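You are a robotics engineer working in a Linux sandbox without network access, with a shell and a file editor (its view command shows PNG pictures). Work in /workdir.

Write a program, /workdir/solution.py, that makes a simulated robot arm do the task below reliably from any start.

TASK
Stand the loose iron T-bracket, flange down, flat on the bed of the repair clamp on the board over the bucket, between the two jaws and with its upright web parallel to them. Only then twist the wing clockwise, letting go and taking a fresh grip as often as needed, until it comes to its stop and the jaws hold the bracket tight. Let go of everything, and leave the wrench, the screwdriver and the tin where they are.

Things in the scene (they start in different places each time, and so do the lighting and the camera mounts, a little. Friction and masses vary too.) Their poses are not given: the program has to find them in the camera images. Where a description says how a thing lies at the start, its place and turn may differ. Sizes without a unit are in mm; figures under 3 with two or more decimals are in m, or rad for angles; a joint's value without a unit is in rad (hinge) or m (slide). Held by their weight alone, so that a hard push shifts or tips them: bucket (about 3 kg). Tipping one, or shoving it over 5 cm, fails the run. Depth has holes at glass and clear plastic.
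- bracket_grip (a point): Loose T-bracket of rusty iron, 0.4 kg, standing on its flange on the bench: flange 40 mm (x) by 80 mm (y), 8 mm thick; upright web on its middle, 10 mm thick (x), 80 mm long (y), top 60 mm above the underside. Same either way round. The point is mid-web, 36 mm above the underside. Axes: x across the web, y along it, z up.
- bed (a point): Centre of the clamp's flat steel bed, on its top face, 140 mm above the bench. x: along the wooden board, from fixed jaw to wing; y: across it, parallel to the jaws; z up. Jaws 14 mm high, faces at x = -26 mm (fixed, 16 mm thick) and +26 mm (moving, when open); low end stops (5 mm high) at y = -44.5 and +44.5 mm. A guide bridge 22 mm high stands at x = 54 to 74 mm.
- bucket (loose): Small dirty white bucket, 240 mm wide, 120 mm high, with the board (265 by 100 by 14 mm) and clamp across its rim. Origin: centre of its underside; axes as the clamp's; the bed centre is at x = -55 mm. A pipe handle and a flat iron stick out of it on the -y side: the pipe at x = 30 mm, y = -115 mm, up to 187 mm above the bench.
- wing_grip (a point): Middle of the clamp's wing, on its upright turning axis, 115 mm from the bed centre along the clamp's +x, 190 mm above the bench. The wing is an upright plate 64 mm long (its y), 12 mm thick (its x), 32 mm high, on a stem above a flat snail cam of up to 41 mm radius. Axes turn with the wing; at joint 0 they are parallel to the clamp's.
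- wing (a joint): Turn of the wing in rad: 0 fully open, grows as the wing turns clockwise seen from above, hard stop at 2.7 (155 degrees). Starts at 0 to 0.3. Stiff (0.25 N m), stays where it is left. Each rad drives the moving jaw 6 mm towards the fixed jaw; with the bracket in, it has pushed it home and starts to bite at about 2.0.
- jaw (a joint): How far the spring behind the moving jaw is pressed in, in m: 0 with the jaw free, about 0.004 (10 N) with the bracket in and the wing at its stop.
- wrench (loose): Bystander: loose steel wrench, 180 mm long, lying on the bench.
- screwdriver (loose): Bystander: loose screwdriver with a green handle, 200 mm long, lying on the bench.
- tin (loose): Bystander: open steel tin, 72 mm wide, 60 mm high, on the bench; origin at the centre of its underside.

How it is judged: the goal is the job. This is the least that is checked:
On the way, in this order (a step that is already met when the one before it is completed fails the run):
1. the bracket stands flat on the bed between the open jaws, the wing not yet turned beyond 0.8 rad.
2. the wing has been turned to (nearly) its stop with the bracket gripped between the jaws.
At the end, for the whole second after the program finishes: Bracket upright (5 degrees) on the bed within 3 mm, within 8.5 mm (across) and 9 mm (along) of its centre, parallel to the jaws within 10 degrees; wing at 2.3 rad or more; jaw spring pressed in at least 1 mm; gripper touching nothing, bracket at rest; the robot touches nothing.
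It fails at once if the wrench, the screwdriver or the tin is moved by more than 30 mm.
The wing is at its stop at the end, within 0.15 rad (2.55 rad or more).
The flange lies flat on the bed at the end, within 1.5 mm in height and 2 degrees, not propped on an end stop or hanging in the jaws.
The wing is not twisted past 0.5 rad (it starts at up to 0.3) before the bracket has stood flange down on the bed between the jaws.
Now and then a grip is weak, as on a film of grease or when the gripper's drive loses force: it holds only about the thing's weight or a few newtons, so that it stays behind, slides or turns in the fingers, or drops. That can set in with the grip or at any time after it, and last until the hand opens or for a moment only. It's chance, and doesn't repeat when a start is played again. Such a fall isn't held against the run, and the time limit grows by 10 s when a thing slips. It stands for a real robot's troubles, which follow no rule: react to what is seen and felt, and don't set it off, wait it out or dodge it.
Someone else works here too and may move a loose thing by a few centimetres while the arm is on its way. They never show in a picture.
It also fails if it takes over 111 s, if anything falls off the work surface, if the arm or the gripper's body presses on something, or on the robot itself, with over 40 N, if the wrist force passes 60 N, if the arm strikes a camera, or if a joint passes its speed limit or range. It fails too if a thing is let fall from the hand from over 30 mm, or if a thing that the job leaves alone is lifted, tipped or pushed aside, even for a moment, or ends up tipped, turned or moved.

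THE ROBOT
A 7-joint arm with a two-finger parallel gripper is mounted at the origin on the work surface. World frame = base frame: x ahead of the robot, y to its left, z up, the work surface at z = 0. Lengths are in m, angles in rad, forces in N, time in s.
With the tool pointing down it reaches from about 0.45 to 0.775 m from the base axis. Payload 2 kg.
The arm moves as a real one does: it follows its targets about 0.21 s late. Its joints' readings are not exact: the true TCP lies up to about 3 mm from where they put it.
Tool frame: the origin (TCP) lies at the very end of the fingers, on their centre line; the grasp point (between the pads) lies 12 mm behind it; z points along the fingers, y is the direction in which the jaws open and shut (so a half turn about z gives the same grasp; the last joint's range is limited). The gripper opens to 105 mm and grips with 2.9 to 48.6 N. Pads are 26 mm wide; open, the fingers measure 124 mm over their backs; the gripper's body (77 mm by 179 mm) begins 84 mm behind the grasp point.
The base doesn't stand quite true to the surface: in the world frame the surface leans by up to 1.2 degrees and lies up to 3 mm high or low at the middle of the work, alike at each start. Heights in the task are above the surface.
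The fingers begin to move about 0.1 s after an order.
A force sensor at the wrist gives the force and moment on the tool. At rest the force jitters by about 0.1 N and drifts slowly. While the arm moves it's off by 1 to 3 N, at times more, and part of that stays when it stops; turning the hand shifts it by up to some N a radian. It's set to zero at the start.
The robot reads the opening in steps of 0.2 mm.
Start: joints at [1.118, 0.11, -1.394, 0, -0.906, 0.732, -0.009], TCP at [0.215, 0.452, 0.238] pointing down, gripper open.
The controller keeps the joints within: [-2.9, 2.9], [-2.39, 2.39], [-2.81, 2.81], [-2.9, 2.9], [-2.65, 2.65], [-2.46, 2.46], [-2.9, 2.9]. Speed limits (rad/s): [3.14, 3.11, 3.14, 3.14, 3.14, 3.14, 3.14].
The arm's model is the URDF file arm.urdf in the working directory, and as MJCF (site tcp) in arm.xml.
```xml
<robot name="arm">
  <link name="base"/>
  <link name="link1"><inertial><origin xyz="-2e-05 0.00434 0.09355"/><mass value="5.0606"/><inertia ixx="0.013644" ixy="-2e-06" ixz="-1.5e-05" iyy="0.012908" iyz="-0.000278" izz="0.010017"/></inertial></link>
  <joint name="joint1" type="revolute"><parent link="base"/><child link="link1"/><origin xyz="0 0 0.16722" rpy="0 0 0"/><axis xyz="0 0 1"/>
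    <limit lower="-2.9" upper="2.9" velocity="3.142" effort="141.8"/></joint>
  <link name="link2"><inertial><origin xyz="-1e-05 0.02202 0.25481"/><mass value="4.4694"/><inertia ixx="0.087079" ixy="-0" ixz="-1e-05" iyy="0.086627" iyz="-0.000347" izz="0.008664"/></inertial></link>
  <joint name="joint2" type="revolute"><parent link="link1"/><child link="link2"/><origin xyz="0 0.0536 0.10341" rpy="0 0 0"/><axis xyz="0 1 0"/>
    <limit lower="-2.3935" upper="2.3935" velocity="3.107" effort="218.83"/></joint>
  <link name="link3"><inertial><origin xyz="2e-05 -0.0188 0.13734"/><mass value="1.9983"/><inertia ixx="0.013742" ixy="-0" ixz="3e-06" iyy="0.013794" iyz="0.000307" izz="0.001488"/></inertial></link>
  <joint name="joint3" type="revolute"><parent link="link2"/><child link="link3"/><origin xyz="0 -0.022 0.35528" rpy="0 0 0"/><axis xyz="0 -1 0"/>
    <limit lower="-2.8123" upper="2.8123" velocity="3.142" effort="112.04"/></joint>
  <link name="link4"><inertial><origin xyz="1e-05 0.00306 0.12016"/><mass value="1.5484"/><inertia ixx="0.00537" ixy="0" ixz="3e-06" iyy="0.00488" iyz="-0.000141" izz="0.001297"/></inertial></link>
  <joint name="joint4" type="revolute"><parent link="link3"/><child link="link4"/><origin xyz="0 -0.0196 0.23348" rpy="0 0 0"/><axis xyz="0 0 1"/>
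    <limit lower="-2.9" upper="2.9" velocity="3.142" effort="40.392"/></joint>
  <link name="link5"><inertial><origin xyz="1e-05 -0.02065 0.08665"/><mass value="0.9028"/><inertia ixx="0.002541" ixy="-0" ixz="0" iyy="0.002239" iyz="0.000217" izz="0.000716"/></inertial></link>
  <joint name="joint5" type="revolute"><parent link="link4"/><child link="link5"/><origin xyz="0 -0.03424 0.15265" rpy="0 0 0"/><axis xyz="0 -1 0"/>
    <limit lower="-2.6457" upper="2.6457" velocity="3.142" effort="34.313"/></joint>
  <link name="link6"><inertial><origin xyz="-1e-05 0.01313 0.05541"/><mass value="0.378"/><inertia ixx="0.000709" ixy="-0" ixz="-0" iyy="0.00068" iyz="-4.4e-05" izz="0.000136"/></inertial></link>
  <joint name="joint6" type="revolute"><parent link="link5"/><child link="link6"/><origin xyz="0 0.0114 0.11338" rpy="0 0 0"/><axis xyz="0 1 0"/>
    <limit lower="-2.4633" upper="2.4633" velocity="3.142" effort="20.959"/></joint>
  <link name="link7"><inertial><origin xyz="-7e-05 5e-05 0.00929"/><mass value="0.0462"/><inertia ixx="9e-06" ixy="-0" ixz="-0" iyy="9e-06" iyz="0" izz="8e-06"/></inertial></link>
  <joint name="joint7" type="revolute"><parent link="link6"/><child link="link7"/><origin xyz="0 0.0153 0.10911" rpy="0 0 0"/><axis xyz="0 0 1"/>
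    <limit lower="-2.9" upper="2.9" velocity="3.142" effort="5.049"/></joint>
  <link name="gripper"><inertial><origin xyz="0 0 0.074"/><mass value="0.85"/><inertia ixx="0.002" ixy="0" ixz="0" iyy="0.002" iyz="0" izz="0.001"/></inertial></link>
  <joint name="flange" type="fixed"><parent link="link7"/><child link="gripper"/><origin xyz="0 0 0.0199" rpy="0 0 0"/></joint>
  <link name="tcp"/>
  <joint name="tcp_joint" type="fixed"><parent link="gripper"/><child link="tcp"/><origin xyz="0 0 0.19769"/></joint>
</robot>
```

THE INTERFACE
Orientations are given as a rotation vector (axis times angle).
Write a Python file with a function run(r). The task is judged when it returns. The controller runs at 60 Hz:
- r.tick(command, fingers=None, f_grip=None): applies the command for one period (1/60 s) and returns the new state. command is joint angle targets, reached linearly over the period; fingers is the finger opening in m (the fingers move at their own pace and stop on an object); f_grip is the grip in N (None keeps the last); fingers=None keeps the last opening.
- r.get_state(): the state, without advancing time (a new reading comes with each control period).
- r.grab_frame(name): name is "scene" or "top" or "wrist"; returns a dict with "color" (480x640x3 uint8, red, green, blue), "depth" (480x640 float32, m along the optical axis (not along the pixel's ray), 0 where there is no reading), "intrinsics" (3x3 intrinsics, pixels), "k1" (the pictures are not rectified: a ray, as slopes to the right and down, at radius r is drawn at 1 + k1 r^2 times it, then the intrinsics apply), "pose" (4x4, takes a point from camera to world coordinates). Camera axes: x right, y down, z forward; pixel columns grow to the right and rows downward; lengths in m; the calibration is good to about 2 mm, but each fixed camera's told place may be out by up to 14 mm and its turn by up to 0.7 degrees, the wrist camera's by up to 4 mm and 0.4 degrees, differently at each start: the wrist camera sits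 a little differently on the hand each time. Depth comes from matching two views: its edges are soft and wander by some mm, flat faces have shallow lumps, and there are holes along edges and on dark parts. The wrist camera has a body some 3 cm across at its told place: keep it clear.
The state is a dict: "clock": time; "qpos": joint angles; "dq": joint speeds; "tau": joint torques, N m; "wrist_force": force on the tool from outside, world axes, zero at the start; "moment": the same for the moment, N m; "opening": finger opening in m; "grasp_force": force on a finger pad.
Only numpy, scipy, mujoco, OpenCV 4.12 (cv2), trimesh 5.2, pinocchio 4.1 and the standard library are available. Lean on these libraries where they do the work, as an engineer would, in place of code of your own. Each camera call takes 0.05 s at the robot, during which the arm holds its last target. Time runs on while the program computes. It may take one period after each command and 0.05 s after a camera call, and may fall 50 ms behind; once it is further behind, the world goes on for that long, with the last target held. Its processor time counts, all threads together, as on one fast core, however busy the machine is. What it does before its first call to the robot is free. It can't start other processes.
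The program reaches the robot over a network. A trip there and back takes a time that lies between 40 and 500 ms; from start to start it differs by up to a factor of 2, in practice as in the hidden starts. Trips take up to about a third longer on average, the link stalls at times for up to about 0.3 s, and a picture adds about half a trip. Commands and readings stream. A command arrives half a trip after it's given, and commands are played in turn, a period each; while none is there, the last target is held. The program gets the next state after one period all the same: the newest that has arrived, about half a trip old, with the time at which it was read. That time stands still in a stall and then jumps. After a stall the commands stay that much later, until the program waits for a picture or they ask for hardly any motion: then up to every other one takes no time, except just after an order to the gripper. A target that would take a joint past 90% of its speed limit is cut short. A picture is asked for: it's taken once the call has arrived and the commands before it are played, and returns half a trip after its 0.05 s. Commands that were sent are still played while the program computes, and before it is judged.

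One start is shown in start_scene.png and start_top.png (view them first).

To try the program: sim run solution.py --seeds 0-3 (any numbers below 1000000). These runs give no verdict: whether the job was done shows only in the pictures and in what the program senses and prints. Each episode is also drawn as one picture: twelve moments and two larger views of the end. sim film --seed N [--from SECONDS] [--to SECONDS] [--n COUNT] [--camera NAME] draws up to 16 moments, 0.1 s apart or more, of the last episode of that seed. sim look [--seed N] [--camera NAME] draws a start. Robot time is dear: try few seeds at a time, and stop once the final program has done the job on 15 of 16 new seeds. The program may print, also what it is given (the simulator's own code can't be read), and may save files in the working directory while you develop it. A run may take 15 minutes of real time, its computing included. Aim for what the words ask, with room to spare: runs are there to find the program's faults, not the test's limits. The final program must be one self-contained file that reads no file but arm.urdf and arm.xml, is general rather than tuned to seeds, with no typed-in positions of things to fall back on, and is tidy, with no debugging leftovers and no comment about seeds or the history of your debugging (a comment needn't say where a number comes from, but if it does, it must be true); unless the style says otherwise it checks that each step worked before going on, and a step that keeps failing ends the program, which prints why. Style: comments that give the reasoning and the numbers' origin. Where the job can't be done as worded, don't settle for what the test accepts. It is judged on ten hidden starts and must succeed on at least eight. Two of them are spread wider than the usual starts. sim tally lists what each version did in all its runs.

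View /workdir/start_scene.png

View /workdir/start_top.png

```bash
cd /workdir; ls -la; cat arm.xml; sim --help; nproc; python -V
```

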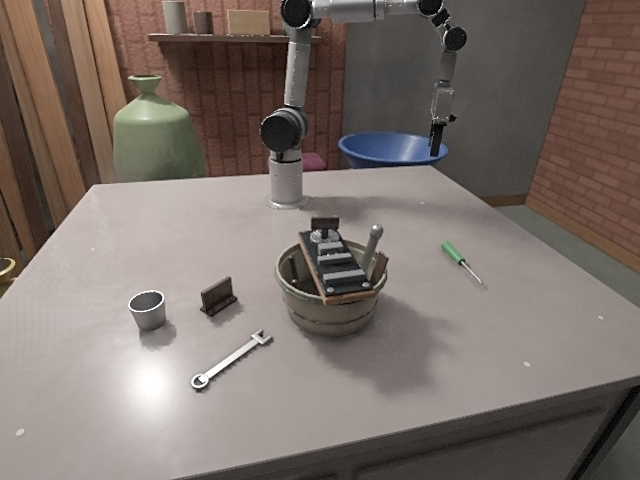

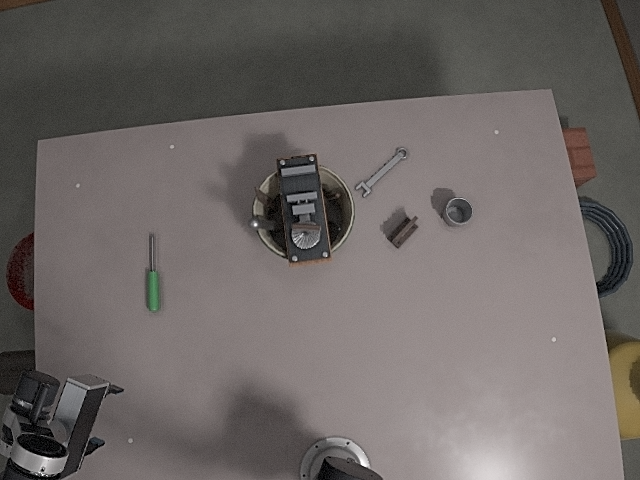

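```text
total 816
drwxr-xr-x  3 agent agent   4096 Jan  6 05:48 .
drwxr-xr-x 23 root  root    4096 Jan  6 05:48 ..
-rw-r--r--  1 agent agent   3462 Jan  1  1970 arm.urdf
-rw-r--r--  1 agent agent   2399 Jan  1  1970 arm.xml
drwxr-xr-x  2 agent agent   4096 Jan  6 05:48 pics
-rw-r--r--  1 agent agent 394461 Jan  1  1970 start_scene.png
-rw-r--r--  1 agent agent 416386 Jan  1  1970 start_top.png
<mujoco model="arm">
  <compiler angle="radian" eulerseq="XYZ"/>
  <worldbody>
    <body name="link1" pos="0 0 0.16722" euler="0 0 0">
      <joint name="joint1" axis="0 0 1" range="-2.9 2.9" armature="4.06"/>
      <inertial pos="-2e-05 0.00434 0.09355" mass="5.0606" fullinertia="0.013644 0.012908 0.010017 -2e-06 -1.5e-05 -0.000278"/>
      <body name="link2" pos="0 0.0536 0.10341" euler="0 0 0">
        <joint name="joint2" axis="0 1 0" range="-2.3935 2.3935" armature="6.89"/>
        <inertial pos="-1e-05 0.02202 0.25481" mass="4.4694" fullinertia="0.087079 0.086627 0.008664 -0 -1e-05 -0.000347"/>
        <body name="link3" pos="0 -0.022 0.35528" euler="0 0 0">
          <joint name="joint3" axis="0 -1 0" range="-2.8123 2.8123" armature="2.38"/>
          <inertial pos="2e-05 -0.0188 0.13734" mass="1.9983" fullinertia="0.013742 0.013794 0.001488 -0 3e-06 0.000307"/>
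          <body name="link4" pos="0 -0.0196 0.23348" euler="0 0 0">
            <joint name="joint4" axis="0 0 1" range="-2.9 2.9" armature="0.351"/>
            <inertial pos="1e-05 0.00306 0.12016" mass="1.5484" fullinertia="0.00537 0.00488 0.001297 0 3e-06 -0.000141"/>
            <body name="link5" pos="0 -0.03424 0.15265" euler="0 0 0">
              <joint name="joint5" axis="0 -1 0" range="-2.6457 2.6457" armature="0.252"/>
              <inertial pos="1e-05 -0.02065 0.08665" mass="0.9028" fullinertia="0.002541 0.002239 0.000716 -0 0 0.000217"/>
              <body name="link6" pos="0 0.0114 0.11338" euler="0 0 0">
                <joint name="joint6" axis="0 1 0" range="-2.4633 2.4633" armature="0.122"/>
                <inertial pos="-1e-05 0.01313 0.05541" mass="0.378" fullinertia="0.000709 0.00068 0.000136 -0 -0 -4.4e-05"/>
                <body name="link7" pos="0 0.0153 0.10911" euler="0 0 0">
                  <joint name="joint7" axis="0 0 1" range="-2.9 2.9" armature="0.00959"/>
                  <inertial pos="-7e-05 5e-05 0.00929" mass="0.0462" fullinertia="9e-06 9e-06 8e-06 -0 -0 0"/>
                  <body name="gripper" pos="0 0 0.0199" euler="0 0 0">
                    <inertial pos="0 0 0.074" mass="0.85" diaginertia="0.002 0.002 0.001"/>
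                    <site name="tcp" pos="0 0 0.19769"/>
                  </body>
                </body>
              </body>
            </body>
          </body>
        </body>
      </body>
    </body>
  </worldbody>
</mujoco>usage: sim [-h] {run,look,film,tally} ...

positional arguments:
  {run,look,film,tally}

options:
  -h, --help            show this help message and exit
4
Python 3.13.15
```

```bash
cd /workdir; for c in run look film tally; do sim $c --help; done; ls pics; sim look --seed 1 --camera wrist; sim look --seed 2 --camera top; python -c "import matplotlib; print(matplotlib.__version__)"
```

```text
usage: sim run [-h] [--seeds SEEDS] [--film] program

positional arguments:
  program

options:
  -h, --help     show this help message and exit
  --seeds SEEDS
  --film
usage: sim look [-h] [--seed SEED] [--camera CAMERA]

options:
  -h, --help       show this help message and exit
  --seed SEED
  --camera CAMERA
usage: sim film [-h] [--seed SEED] [--from START] [--to STOP] [--n N]
                [--camera CAMERA]

options:
  -h, --help       show this help message and exit
  --seed SEED
  --from START
  --to STOP
  --n N
  --camera CAMERA
usage: sim tally [-h] [program]

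positional arguments:
  program

options:
  -h, --help  show this help message and exit
picture: /workdir/pics/look_1.png
picture: /workdir/pics/look_2.png
Traceback (most recent call last):
  File "<string>", line 1, in <module>
    import matplotlib; print(matplotlib.__version__)
    ^^^^^^^^^^^^^^^^^
ModuleNotFoundError: No module named 'matplotlib'
```

View /workdir/pics/look_1.png

View /workdir/pics/look_2.png

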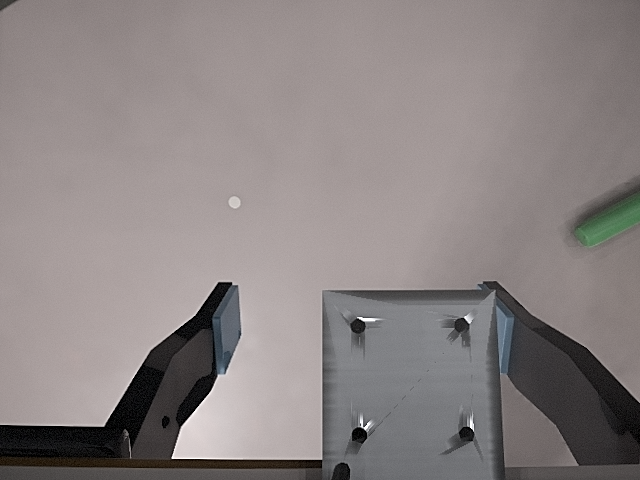

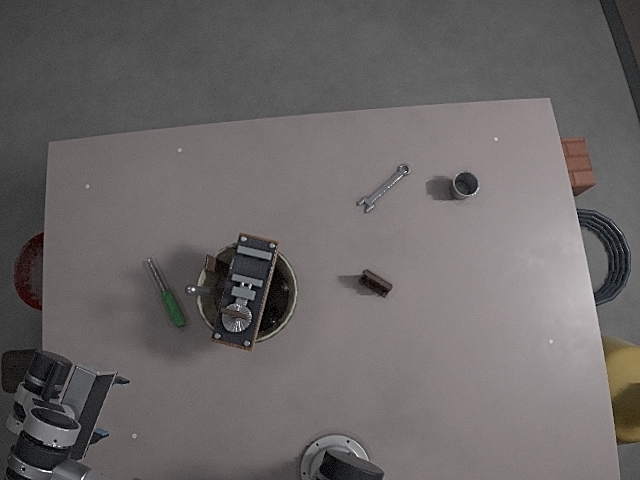

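```bash
cd /workdir; mkdir -p dev data; cat > dev/cap.py <<'E'
import numpy as np, pickle, time, os
def run(r):
    s=r.get_state(); print(s)
    d={'state':s}
    for n in ('top','scene','wrist'):
        d[n]=r.grab_frame(n); print(n,r.get_state()['clock'],d[n]['intrinsics'].ravel(),d[n]['k1'],'\n',d[n]['pose'].round(4), list(d[n]))
    k=len([f for f in os.listdir('data') if f.startswith('cap')])
    pickle.dump(d,open('data/cap_%d.pkl'%(time.time_ns()//1000),'wb'))
E
sim run dev/cap.py --seeds 0-5; ls data pics
```

```text
seed 0: ran (2.92 s)
  peaks (forces smoothed over 0.04 s; joint_speed as a share of its limit): {'wrist_N': 0.01, 'joint_speed': 0.0}
  printed:
    {'clock': 0.0, 'qpos': array([ 1.11807422e+00,  1.10653991e-01, -1.39452479e+00,  7.36649899e-05,
           -9.06102644e-01,  7.31658326e-01, -8.86852465e-03]), 'dq': array([-2.42108950e-03, -1.16618602e-03, -1.56040678e-03, -9.64768170e-05,
            4.08543535e-04,  3.98404591e-03,  5.73483462e-04]), 'tau': array([ 2.62731098e-01, -2.10994287e+01,  2.05285582e+01, -4.87008953e-01,
            1.46498195e+00, -6.03208975e-03,  1.12258155e-02]), 'wrist_force': array([0., 0., 0.]), 'moment': array([-0.0016986 , -0.00109872, -0.00255496]), 'grasp_force': 0.0, 'opening': 0.10524700000000001}
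    top 0.3667 [487.87997984   0.         318.65889933   0.         487.87997984
     236.06117149   0.           0.           1.        ] -0.1346520880197253 
     [[-0.03   -0.9723  0.2318  0.3035]
     [-0.9995  0.0283 -0.0104 -0.0039]
     [ 0.0036 -0.232  -0.9727  1.2469]
     [ 0.      0.      0.      1.    ]] ['color', 'depth', 'intrinsics', 'k1', 'pose']
    scene 0.9583 [368.54376699   0.         323.90649943   0.         368.54376699
     235.98855131   0.           0.           1.        ] -0.024088413738813128 
     [[ 0.2045  0.5444 -0.8135  1.258 ]
     [ 0.9789 -0.1092  0.173  -0.1512]
     [ 0.0053 -0.8317 -0.5552  0.6174]
     [ 0.      0.      0.      1.    ]] ['color', 'depth', 'intrinsics', 'k1', 'pose']
    wrist 1.4333 [428.29581874   0.         329.7391065    0.         428.29581874
     239.7778118    0.           0.           1.        ] -0.02835232420364401 
     [[ 9.033e-01 -4.132e-01 -1.154e-01  2.352e-01]
     [-4.290e-01 -8.704e-01 -2.416e-01  5.287e-01]
     [-6.000e-04  2.677e-01 -9.635e-01  4.154e-01]
     [ 0.000e+00  0.000e+00  0.000e+00  1.000e+00]] ['color', 'depth', 'intrinsics', 'k1', 'pose']
seed 1: ran (2.39 s)
  peaks (forces smoothed over 0.04 s; joint_speed as a share of its limit): {'wrist_N': 0.01, 'joint_speed': 0.0}
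  printed:
    {'clock': 0.0, 'qpos': array([ 1.11809441e+00,  1.10672498e-01, -1.39455295e+00,  5.35641725e-05,
           -9.06096940e-01,  7.31711739e-01, -8.90843934e-03]), 'dq': array([-0.00204656, -0.00021501,  0.0033261 ,  0.00211924,  0.00073004,
            0.00203993,  0.00130726]), 'tau': array([ 2.64394254e-01, -2.10870532e+01,  2.05345075e+01, -4.72277355e-01,
            1.47600585e+00, -1.27904691e-03,  1.10320491e-02]), 'wrist_force': array([0., 0., 0.]), 'moment': array([ 0.00252126, -0.00576853,  0.00170668]), 'grasp_force': 0.0, 'opening': 0.10524700000000001}
    top 0.2583 [487.87997984   0.         318.65889933   0.         487.87997984
     236.06117149   0.           0.           1.        ] -0.1346520880197253 
     [[-3.8300e-02 -9.7000e-01  2.4000e-01  2.7590e-01]
     [-9.9920e-01  3.9300e-02 -7.0000e-04  9.8000e-03]
     [-8.8000e-03 -2.3980e-01 -9.7080e-01  1.2612e+00]
     [ 0.0000e+00  0.0000e+00  0.0000e+00  1.0000e+00]] ['color', 'depth', 'intrinsics', 'k1', 'pose']
    scene 0.6083 [368.54376699   0.         323.90649943   0.         368.54376699
     235.98855131   0.           0.           1.        ] -0.024088413738813128 
     [[ 0.2376  0.5149 -0.8237  1.2648]
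     [ 0.9713 -0.1188  0.206  -0.1706]
     [ 0.0082 -0.849  -0.5283  0.5716]
     [ 0.      0.      0.      1.    ]] ['color', 'depth', 'intrinsics', 'k1', 'pose']
    wrist 0.975 [428.29581874   0.         329.7391065    0.         428.29581874
     239.7778118    0.           0.           1.        ] -0.02835232420364401 
     [[ 9.033e-01 -4.132e-01 -1.154e-01  2.352e-01]
     [-4.290e-01 -8.704e-01 -2.416e-01  5.287e-01]
     [-6.000e-04  2.677e-01 -9.635e-01  4.154e-01]
     [ 0.000e+00  0.000e+00  0.000e+00  1.000e+00]] ['color', 'depth', 'intrinsics', 'k1', 'pose']
seed 2: ran (2.98 s)
  peaks (forces smoothed over 0.04 s; joint_speed as a share of its limit): {'wrist_N': 0.01, 'joint_speed': 0.0}
  printed:
    {'clock': 0.0, 'qpos': array([ 1.11812159e+00,  1.10673189e-01, -1.39453997e+00,  7.17818536e-05,
           -9.06118910e-01,  7.31727940e-01, -8.89498132e-03]), 'dq': array([ 0.00173673,  0.00080689,  0.00209565, -0.00196369,  0.00041387,
            0.00073307,  0.00051555]), 'tau': array([ 2.62507840e-01, -2.10984125e+01,  2.05160114e+01, -4.87143941e-01,
            1.46837234e+00, -5.19218504e-03, -2.16019876e-03]), 'wrist_force': array([0., 0., 0.]), 'moment': array([ 0.00063497,  0.00331269, -0.00180421]), 'grasp_force': 0.0, 'opening': 0.10524700000000001}
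    top 0.375 [487.87997984   0.         318.65889933   0.         487.87997984
     236.06117149   0.           0.           1.        ] -0.1346520880197253 
     [[-0.0983 -0.9661  0.2387  0.2942]
     [-0.9951  0.0939 -0.0295  0.023 ]
     [ 0.006  -0.2404 -0.9706  1.2756]
     [ 0.      0.      0.      1.    ]] ['color', 'depth', 'intrinsics', 'k1', 'pose']
    scene 0.9083 [368.54376699   0.         323.90649943   0.         368.54376699
     235.98855131   0.           0.           1.        ] -0.024088413738813128 
     [[ 0.1889  0.5378 -0.8217  1.275 ]
     [ 0.9818 -0.1189  0.148  -0.1388]
     [-0.0181 -0.8347 -0.5504  0.5954]
     [ 0.      0.      0.      1.    ]] ['color', 'depth', 'intrinsics', 'k1', 'pose']
    wrist 1.4833 [428.29581874   0.         329.7391065    0.         428.29581874
     239.7778118    0.           0.           1.        ] -0.02835232420364401 
     [[ 9.033e-01 -4.132e-01 -1.154e-01  2.352e-01]
     [-4.290e-01 -8.704e-01 -2.416e-01  5.287e-01]
     [-6.000e-04  2.677e-01 -9.635e-01  4.154e-01]
     [ 0.000e+00  0.000e+00  0.000e+00  1.000e+00]] ['color', 'depth', 'intrinsics', 'k1', 'pose']
seed 3: ran (2.44 s)
  peaks (forces smoothed over 0.04 s; joint_speed as a share of its limit): {'wrist_N': 0.01, 'joint_speed': 0.0}
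  printed:
    {'clock': 0.0, 'qpos': array([ 1.11810201e+00,  1.10669555e-01, -1.39456014e+00,  6.94869594e-05,
           -9.06069761e-01,  7.31701099e-01, -8.88861362e-03]), 'dq': array([ 3.99808260e-04,  1.31237950e-03,  5.53150389e-05, -1.36735744e-03,
           -8.26994259e-04, -1.46257473e-03,  1.81541518e-04]), 'tau': array([ 2.75072156e-01, -2.10931277e+01,  2.05224725e+01, -4.98445861e-01,
            1.46805060e+00,  1.99084124e-03,  1.36148601e-02]), 'wrist_force': array([0., 0., 0.]), 'moment': array([-0.00167801, -0.00233274, -0.00356716]), 'grasp_force': 0.0, 'opening': 0.10524700000000001}
    top 0.275 [487.87997984   0.         318.65889933   0.         487.87997984
     236.06117149   0.           0.           1.        ] -0.1346520880197253 
     [[ 2.3300e-02 -9.7830e-01  2.0570e-01  3.0630e-01]
     [-9.9970e-01 -2.3900e-02 -8.0000e-04  6.7000e-03]
     [ 5.7000e-03 -2.0560e-01 -9.7860e-01  1.2751e+00]
     [ 0.0000e+00  0.0000e+00  0.0000e+00  1.0000e+00]] ['color', 'depth', 'intrinsics', 'k1', 'pose']
    scene 0.6583 [368.54376699   0.         323.90649943   0.         368.54376699
     235.98855131   0.           0.           1.        ] -0.024088413738813128 
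     [[ 0.2009  0.5411 -0.8166  1.2768]
     [ 0.9795 -0.1216  0.1604 -0.1524]
     [-0.0125 -0.8321 -0.5545  0.5973]
     [ 0.      0.      0.      1.    ]] ['color', 'depth', 'intrinsics', 'k1', 'pose']
    wrist 1.0333 [428.29581874   0.         329.7391065    0.         428.29581874
     239.7778118    0.           0.           1.        ] -0.02835232420364401 
     [[ 9.033e-01 -4.132e-01 -1.154e-01  2.352e-01]
     [-4.290e-01 -8.704e-01 -2.416e-01  5.287e-01]
     [-6.000e-04  2.677e-01 -9.635e-01  4.154e-01]
     [ 0.000e+00  0.000e+00  0.000e+00  1.000e+00]] ['color', 'depth', 'intrinsics', 'k1', 'pose']
seed 4: ran (2.7 s)
  peaks (forces smoothed over 0.04 s; joint_speed as a share of its limit): {'wrist_N': 0.01, 'joint_speed': 0.0}
  printed:
    {'clock': 0.0, 'qpos': array([ 1.11809917e+00,  1.10673348e-01, -1.39454567e+00,  8.56791733e-05,
           -9.06092727e-01,  7.31699723e-01, -8.93243549e-03]), 'dq': array([-0.00060038, -0.00124282, -0.00061508,  0.00050757,  0.00015531,
           -0.00041724,  0.0001749 ]), 'tau': array([ 2.66948988e-01, -2.11084280e+01,  2.05179501e+01, -4.84874426e-01,
            1.46242085e+00,  1.10998533e-02, -5.15815185e-03]), 'wrist_force': array([0., 0., 0.]), 'moment': array([ 0.00662571, -0.00475886,  0.00711525]), 'grasp_force': 0.0, 'opening': 0.10524700000000001}
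    top 0.3167 [487.87997984   0.         318.65889933   0.         487.87997984
     236.06117149   0.           0.           1.        ] -0.1346520880197253 
     [[ 0.0772 -0.9677  0.24    0.2786]
     [-0.997  -0.0775  0.0086 -0.0045]
     [ 0.0103 -0.2399 -0.9707  1.2612]
     [ 0.      0.      0.      1.    ]] ['color', 'depth', 'intrinsics', 'k1', 'pose']
    scene 0.7833 [368.54376699   0.         323.90649943   0.         368.54376699
     235.98855131   0.           0.           1.        ] -0.024088413738813128 
     [[ 0.2014  0.5118 -0.8352  1.2735]
     [ 0.9794 -0.1177  0.164  -0.1297]
     [-0.0144 -0.851  -0.525   0.6036]
     [ 0.      0.      0.      1.    ]] ['color', 'depth', 'intrinsics', 'k1', 'pose']
    wrist 1.2667 [428.29581874   0.         329.7391065    0.         428.29581874
     239.7778118    0.           0.           1.        ] -0.02835232420364401 
     [[ 9.033e-01 -4.132e-01 -1.154e-01  2.352e-01]
     [-4.290e-01 -8.704e-01 -2.416e-01  5.287e-01]
     [-6.000e-04  2.677e-01 -9.635e-01  4.154e-01]
     [ 0.000e+00  0.000e+00  0.000e+00  1.000e+00]] ['color', 'depth', 'intrinsics', 'k1', 'pose']
seed 5: ran (2.43 s)
  peaks (forces smoothed over 0.04 s; joint_speed as a share of its limit): {'wrist_N': 0.01, 'joint_speed': 0.0}
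  printed:
    {'clock': 0.0, 'qpos': array([ 1.11810353e+00,  1.10651935e-01, -1.39455092e+00,  3.86916234e-05,
           -9.06088891e-01,  7.31674349e-01, -8.93855177e-03]), 'dq': array([-0.00111611, -0.0023758 ,  0.00133961, -0.0001364 ,  0.00030196,
           -0.00313449, -0.00131006]), 'tau': array([ 2.72110761e-01, -2.11114338e+01,  2.05292924e+01, -5.04142212e-01,
            1.46018767e+00, -8.26560991e-03,  1.62760527e-02]), 'wrist_force': array([0., 0., 0.]), 'moment': array([-0.00055995,  0.0014988 ,  0.0024026 ]), 'grasp_force': 0.0, 'opening': 0.10524700000000001}
    top 0.2417 [487.87997984   0.         318.65889933   0.         487.87997984
     236.06117149   0.           0.           1.        ] -0.1346520880197253 
     [[-0.1066 -0.9674  0.2298  0.2901]
     [-0.9943  0.1031 -0.0271  0.0189]
     [ 0.0025 -0.2313 -0.9729  1.2512]
     [ 0.      0.      0.      1.    ]] ['color', 'depth', 'intrinsics', 'k1', 'pose']
    scene 0.6417 [368.54376699   0.         323.90649943   0.         368.54376699
     235.98855131   0.           0.           1.        ] -0.024088413738813128 
     [[ 0.2012  0.5331 -0.8218  1.2684]
     [ 0.9795 -0.101   0.1743 -0.1585]
     [ 0.0099 -0.84   -0.5425  0.6001]
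     [ 0.      0.      0.      1.    ]] ['color', 'depth', 'intrinsics', 'k1', 'pose']
    wrist 1.0083 [428.29581874   0.         329.7391065    0.         428.29581874
     239.7778118    0.           0.           1.        ] -0.02835232420364401 
     [[ 9.033e-01 -4.132e-01 -1.154e-01  2.352e-01]
     [-4.290e-01 -8.704e-01 -2.416e-01  5.287e-01]
     [-6.000e-04  2.677e-01 -9.635e-01  4.154e-01]
     [ 0.000e+00  0.000e+00  0.000e+00  1.000e+00]] ['color', 'depth', 'intrinsics', 'k1', 'pose']
6 run
data:
cap_1799214560967737.pkl
cap_1799214561466311.pkl
cap_1799214561761816.pkl
cap_1799214561972232.pkl
cap_1799214565605433.pkl
cap_1799214565605758.pkl

pics:
look_1.png
look_2.png
```

```bash
cd /workdir; cat > dev/v.py <<'E'
import numpy as np, cv2, pickle, glob
def cloud(f):
    K=f['intrinsics'];h,w=f['depth'].shape
    u,v=np.meshgrid(np.arange(w),np.arange(h))
    xd=(u-K[0,2])/K[0,0];yd=(v-K[1,2])/K[1,1];x,y=xd.copy(),yd.copy()
    for _ in range(10):
        s=1+f['k1']*(x*x+y*y);x=xd/s;y=yd/s
    d=f['depth'];P=np.stack([x*d,y*d,d],-1)@f['pose'][:3,:3].T+f['pose'][:3,3]
    return P,d>0
def hm(P,ok,lo,hi):
    im=cv2.applyColorMap(np.clip((P[...,2]-lo)/(hi-lo)*255,0,255).astype(np.uint8),cv2.COLORMAP_TURBO);im[~ok]=0;return im
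if __name__=='__main__':
  rows=[]
  for p in sorted(glob.glob('data/cap*')):
    d=pickle.load(open(p,'rb'));f=d['top'];P,ok=cloud(f)
    rows.append(np.hstack([f['color'][100:380,120:540,::-1],hm(P,ok,-.02,.22)[100:380,120:540]]))
  cv2.imwrite('pics/a.png',np.hstack([np.vstack(rows[:3]),np.vstack(rows[3:])]))
  f=d['wrist'];P,ok=cloud(f);g=d['scene'];Q,ok2=cloud(g)
  cv2.imwrite('pics/b.png',np.vstack([np.hstack([f['color'][...,::-1],hm(P,ok,-.02,.42)]),np.hstack([g['color'][...,::-1],hm(Q,ok2,-.02,.22)])]))
E
python dev/v.py
```

View /workdir/pics/a.png

View /workdir/pics/b.png

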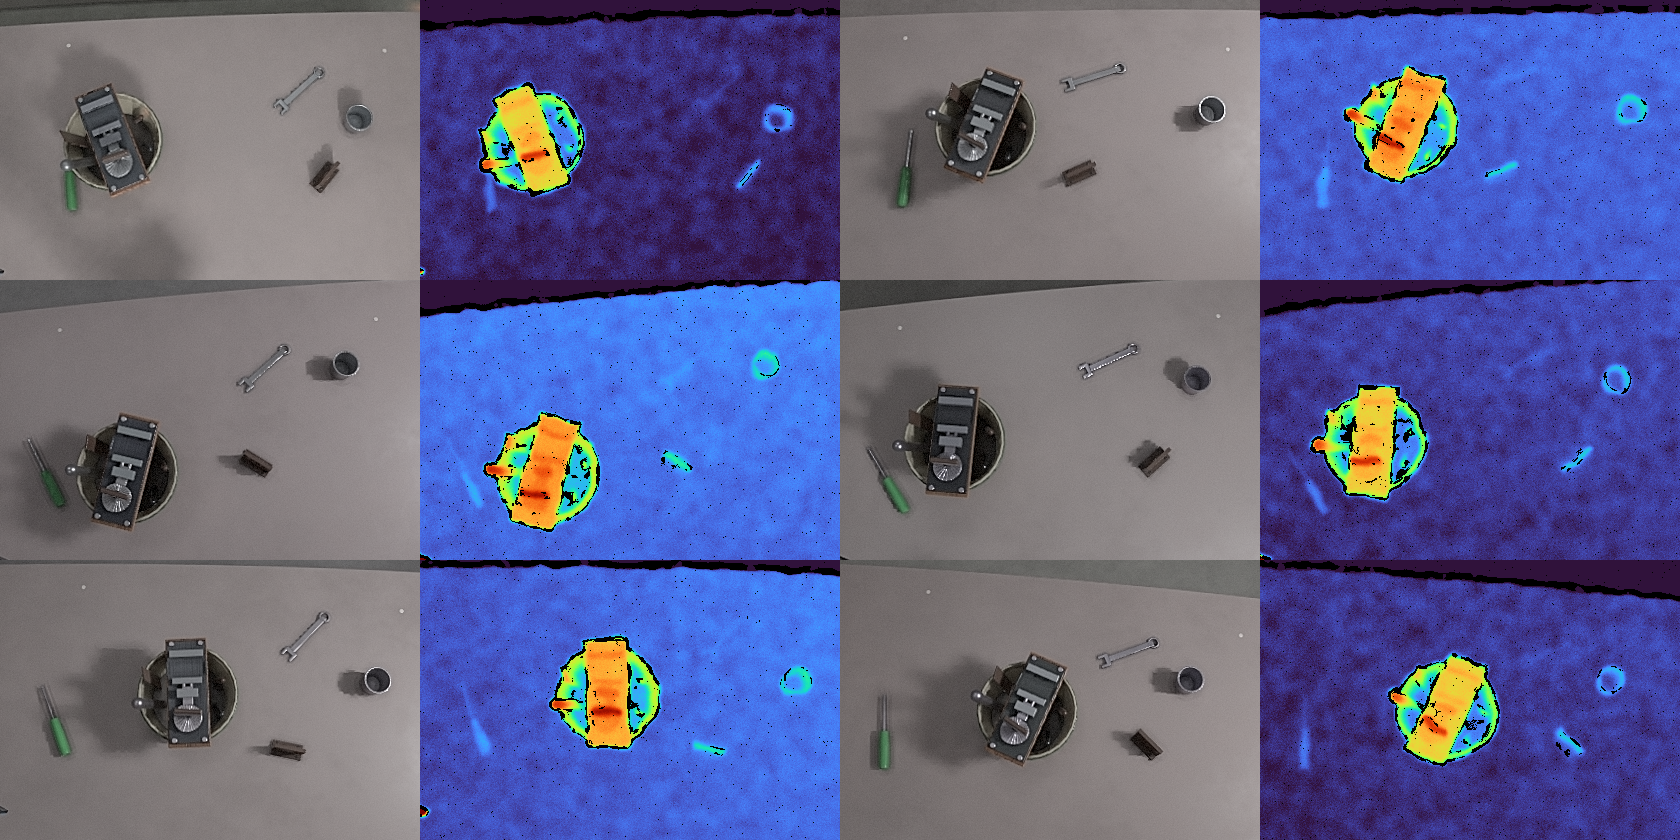

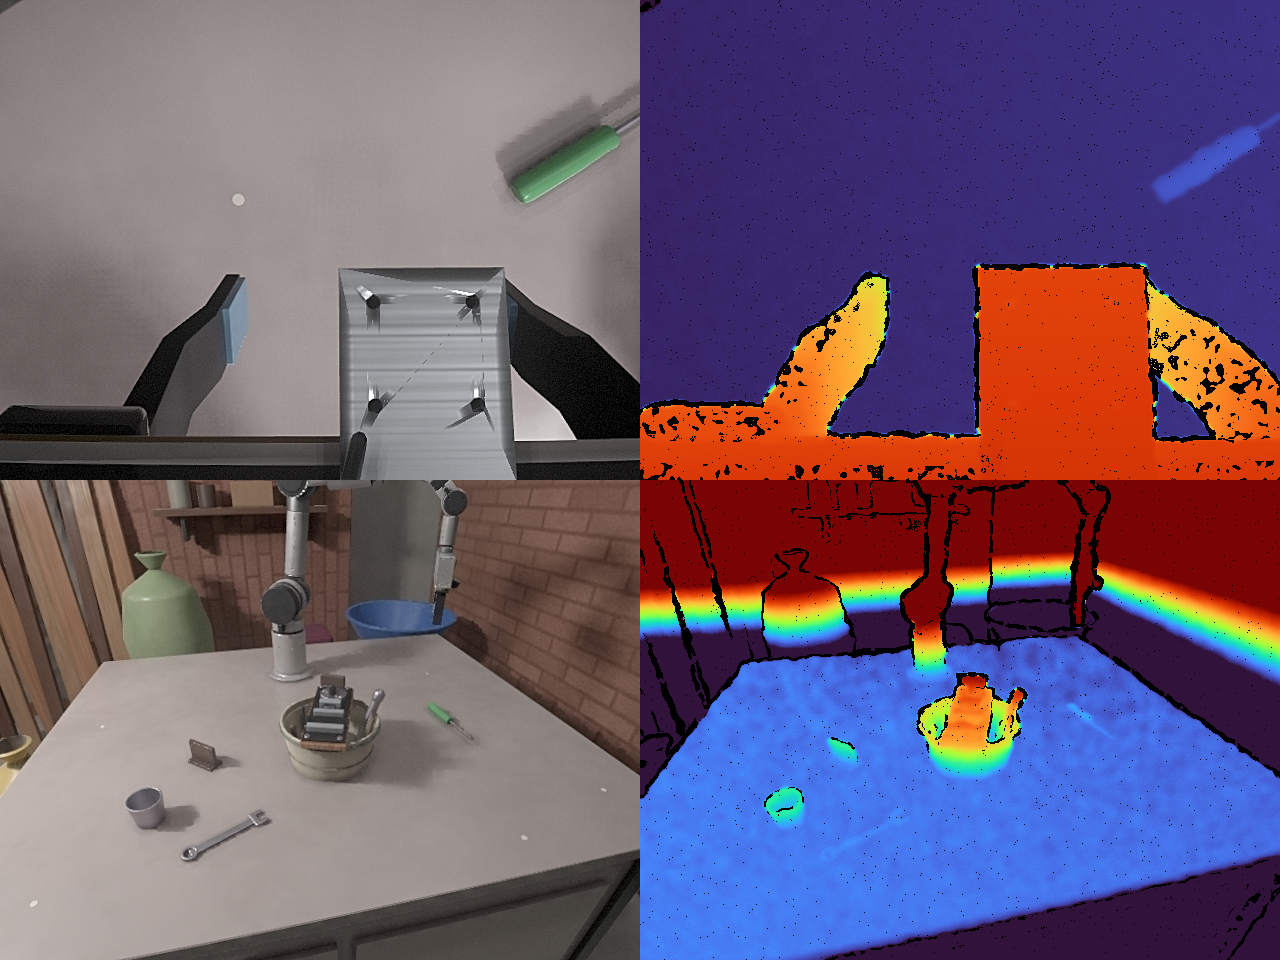

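```bash
cd /workdir; cat > dev/base.py <<'E'
import numpy as np, cv2, mujoco
from scipy.spatial.transform import Rotation
DT=1/60
def rz(a):
    c,s=np.cos(a),np.sin(a);return np.array([[c,-s,0],[s,c,0],[0,0,1.]])
class Kin:
    def __init__(s):
        s.m=mujoco.MjModel.from_xml_path('arm.xml');s.d=mujoco.MjData(s.m)
    def fk(s,q):
        s.d.qpos[:]=q;mujoco.mj_kinematics(s.m,s.d);return s.d.site_xpos[0].copy(),s.d.site_xmat[0].reshape(3,3).copy()
    def ik(s,p,R,q0,n=50):
        q=q0.copy();J=np.zeros((6,7));rest=np.array([0,.11,-1.394,0,-.906,.732,0])
        for i in range(n):
            a,B=s.fk(q);mujoco.mj_comPos(s.m,s.d);mujoco.mj_jacSite(s.m,s.d,J[:3],J[3:],0)
            e=np.r_[p-a,Rotation.from_matrix(R@B.T).as_rotvec()]
            Jp=J.T@np.linalg.inv(J@J.T+1e-5*np.eye(6))
            z=np.zeros(7);z[4]=(q[5]*-1.2-q[4])*.3
            dq=Jp@e+(np.eye(7)-Jp@J)@z
            q+=dq*min(1,.3/np.abs(dq).max())
        a,B=s.fk(q)
        return q,np.linalg.norm(a-p)
def down(yaw): return rz(yaw)@np.diag([1.,-1,-1])
E
cat > dev/t.py <<'E'
import sys;sys.path.insert(0,'dev')
from base import *; from v import *
np.set_printoptions(precision=4,suppress=True)
k=Kin();d=pickle.load(open(sorted(glob.glob('data/cap*'))[0],'rb'));q=d['state']['qpos'];p,R=k.fk(q);print(p,R)
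T=np.eye(4);T[:3,:3]=R;T[:3,3]=p;print(np.linalg.inv(T)@d['wrist']['pose'])
for r in (.35,.45,.55,.65,.75,.8):
  for z in (.02,.2,.3,.38): print(r,z,*k.ik(np.array([r,0,z]),down(np.pi),np.r_[0,q[1:]]))
for f in sorted(glob.glob('data/cap*')):
    d=pickle.load(open(f,'rb'))
    for n in ('top','scene','wrist'):
        P,ok=cloud(d[n]);m=ok&(abs(P[...,2])<.04)&(P[...,0]>.1)&(P[...,0]<.85)&(abs(P[...,1])<.65);Q=P[m][::7]
        A=np.c_[Q[:,0]-.6,Q[:,1],np.ones(len(Q))];w=np.ones(len(Q),bool)
        for i in range(5):
            c=np.linalg.lstsq(A[w],Q[w,2],rcond=None)[0];e=Q[:,2]-A@c;w=abs(e)<2.5*e[w].std()
        print(n,np.degrees(c[:2]),c[2].round(4),e[w].std().round(4),end=' | ')
    print()
    P,ok=cloud(d['top']);Q=P[ok&(P[...,2]>.12)&(P[...,0]>.35)&(abs(P[...,1])<.4)];print(Q.mean(0))
E
python dev/t.py
```

```text
[0.2145 0.4513 0.2379] [[-0.4294 -0.9031 -0.0007]
 [-0.9031  0.4294 -0.0013]
 [ 0.0014  0.0001 -1.    ]]
[[-0.0004  0.9639  0.2663 -0.0785]
 [-1.     -0.0005  0.0004  0.0145]
 [ 0.0006 -0.2663  0.9639 -0.1777]
 [ 0.      0.      0.      1.    ]]
0.35 0.02 [-0.0127 -0.1347 -2.1799 -0.     -0.598   0.4983 -0.0127] 2.659174475283986e-14
0.35 0.2 [-0.0127 -0.3171 -1.8779 -0.     -0.8622  0.7185 -0.0127] 1.7786198897718616e-14
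0.35 0.3 [-0.0127 -0.3084 -1.6322 -0.     -0.9915  0.8262 -0.0127] 8.540244281744698e-15
0.35 0.38 [-0.0127 -0.2565 -1.3945 -0.     -1.0928  0.9107 -0.0127] 2.990875963437263e-16
0.45 0.02 [-0.0099  0.1467 -1.8969 -0.     -0.5989  0.4991 -0.0099] 6.6395550882993234e-15
0.45 0.2 [-0.0099 -0.0252 -1.628  -0.     -0.8394  0.6995 -0.0099] 4.4820789487153825e-15
0.45 0.3 [-0.0099 -0.0278 -1.3919 -0.     -0.9696  0.808  -0.0099] 2.837277911673361e-16
0.45 0.38 [-0.0099  0.0175 -1.15    0.     -1.0768  0.8973 -0.0099] 9.374830269703494e-15
0.55 0.02 [-0.0081  0.4001 -1.5788 -0.     -0.6342  0.5285 -0.0081] 1.2258089639916516e-15
0.55 0.2 [-0.0081  0.2555 -1.32    0.     -0.8542  0.7118 -0.0081] 1.5265759191069509e-15
0.55 0.3 [-0.0081  0.2606 -1.0749  0.     -0.9852  0.821  -0.0081] 1.0681246342097008e-14
0.55 0.38 [-0.0081  0.3211 -0.8002  0.     -1.102   0.9183 -0.0081] 1.0798407278165628e-13
0.65 0.02 [-0.0069  0.6589 -1.2012  0.     -0.699   0.5825 -0.0069] 3.325511566725376e-15
0.65 0.2 [-0.0069  0.5567 -0.9186  0.     -0.9089  0.7574 -0.0069] 2.640744324736315e-14
0.65 0.3 [-0.0069  0.6025 -0.6089  0.     -1.0528  0.8774 -0.0069] 6.954449876818173e-13
0.65 0.38 [-0.0069  0.8124 -0.0555  0.     -1.2389  1.0348 -0.0069] 8.065505004122586e-08
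0.75 0.02 [-0.0059  0.9776 -0.6812  0.     -0.8088  0.674  -0.0059] 1.5901708724960482e-13
0.75 0.2 [-0.0059  1.0238 -0.1677  0.     -1.0636  0.8865 -0.0059] 3.8490245958299e-09
0.75 0.3 [-0.0059  1.1275  0.1649  0.     -0.7583  1.4207 -0.0059] 4.4796425215485824e-05
0.75 0.38 [-0.0059  0.9787 -0.0327  0.     -0.3436  1.7865 -0.0059] 0.019177620047298588
0.8 0.02 [-0.0056  1.2563 -0.191   0.     -0.9241  0.7702 -0.0056] 1.5310128118405366e-09
0.8 0.2 [-0.0056  1.261   0.1299  0.     -0.587   1.4235 -0.0056] 6.723036672303885e-05
0.8 0.3 [-0.0056  1.2089  0.1422  0.     -0.2016  1.8732 -0.0056] 0.023575437512964464
0.8 0.38 [-0.0056  1.0216 -0.0594  0.     -0.1067  1.9536 -0.0056] 0.0574877923732433
top [0.4381 0.1968] -0.012 0.0032 | scene [ 0.7247 -0.0234] -0.0018 0.0019 | wrist [ 0.6528 -0.3232] 0.0068 0.0008 | 
[0.5547 0.2237 0.1372]
top [ 0.8534 -0.2746] 0.0143 0.0032 | scene [0.6523 0.2568] -0.0029 0.0019 | wrist [ 0.9342 -0.3683] 0.0058 0.0008 | 
[0.4629 0.1799 0.1552]
top [ 0.5159 -0.8462] 0.0078 0.0031 | scene [ 0.863  -0.6023] -0.002 0.002 | wrist [ 0.575  -0.3036] 0.005 0.0008 | 
[0.5501 0.0384 0.1516]
top [ 0.4738 -0.2629] 0.0061 0.003 | scene [0.2357 0.121 ] 0.0174 0.0019 | wrist [ 0.4539 -0.224 ] 0.0046 0.0008 | 
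[0.6022 0.1143 0.1503]
top [ 0.5795 -0.3492] -0.0062 0.0031 | scene [ 0.3605 -0.6522] 0.006 0.002 | wrist [ 0.8057 -0.2924] 0.0033 0.0008 | 
[0.5156 0.201  0.1391]
top [ 0.4466 -0.3407] -0.0083 0.0032 | scene [ 0.2772 -0.3418] 0.0133 0.002 | wrist [ 0.6483 -0.3632] 0.0028 0.0008 | 
[0.5259 0.0371 0.1377]
```

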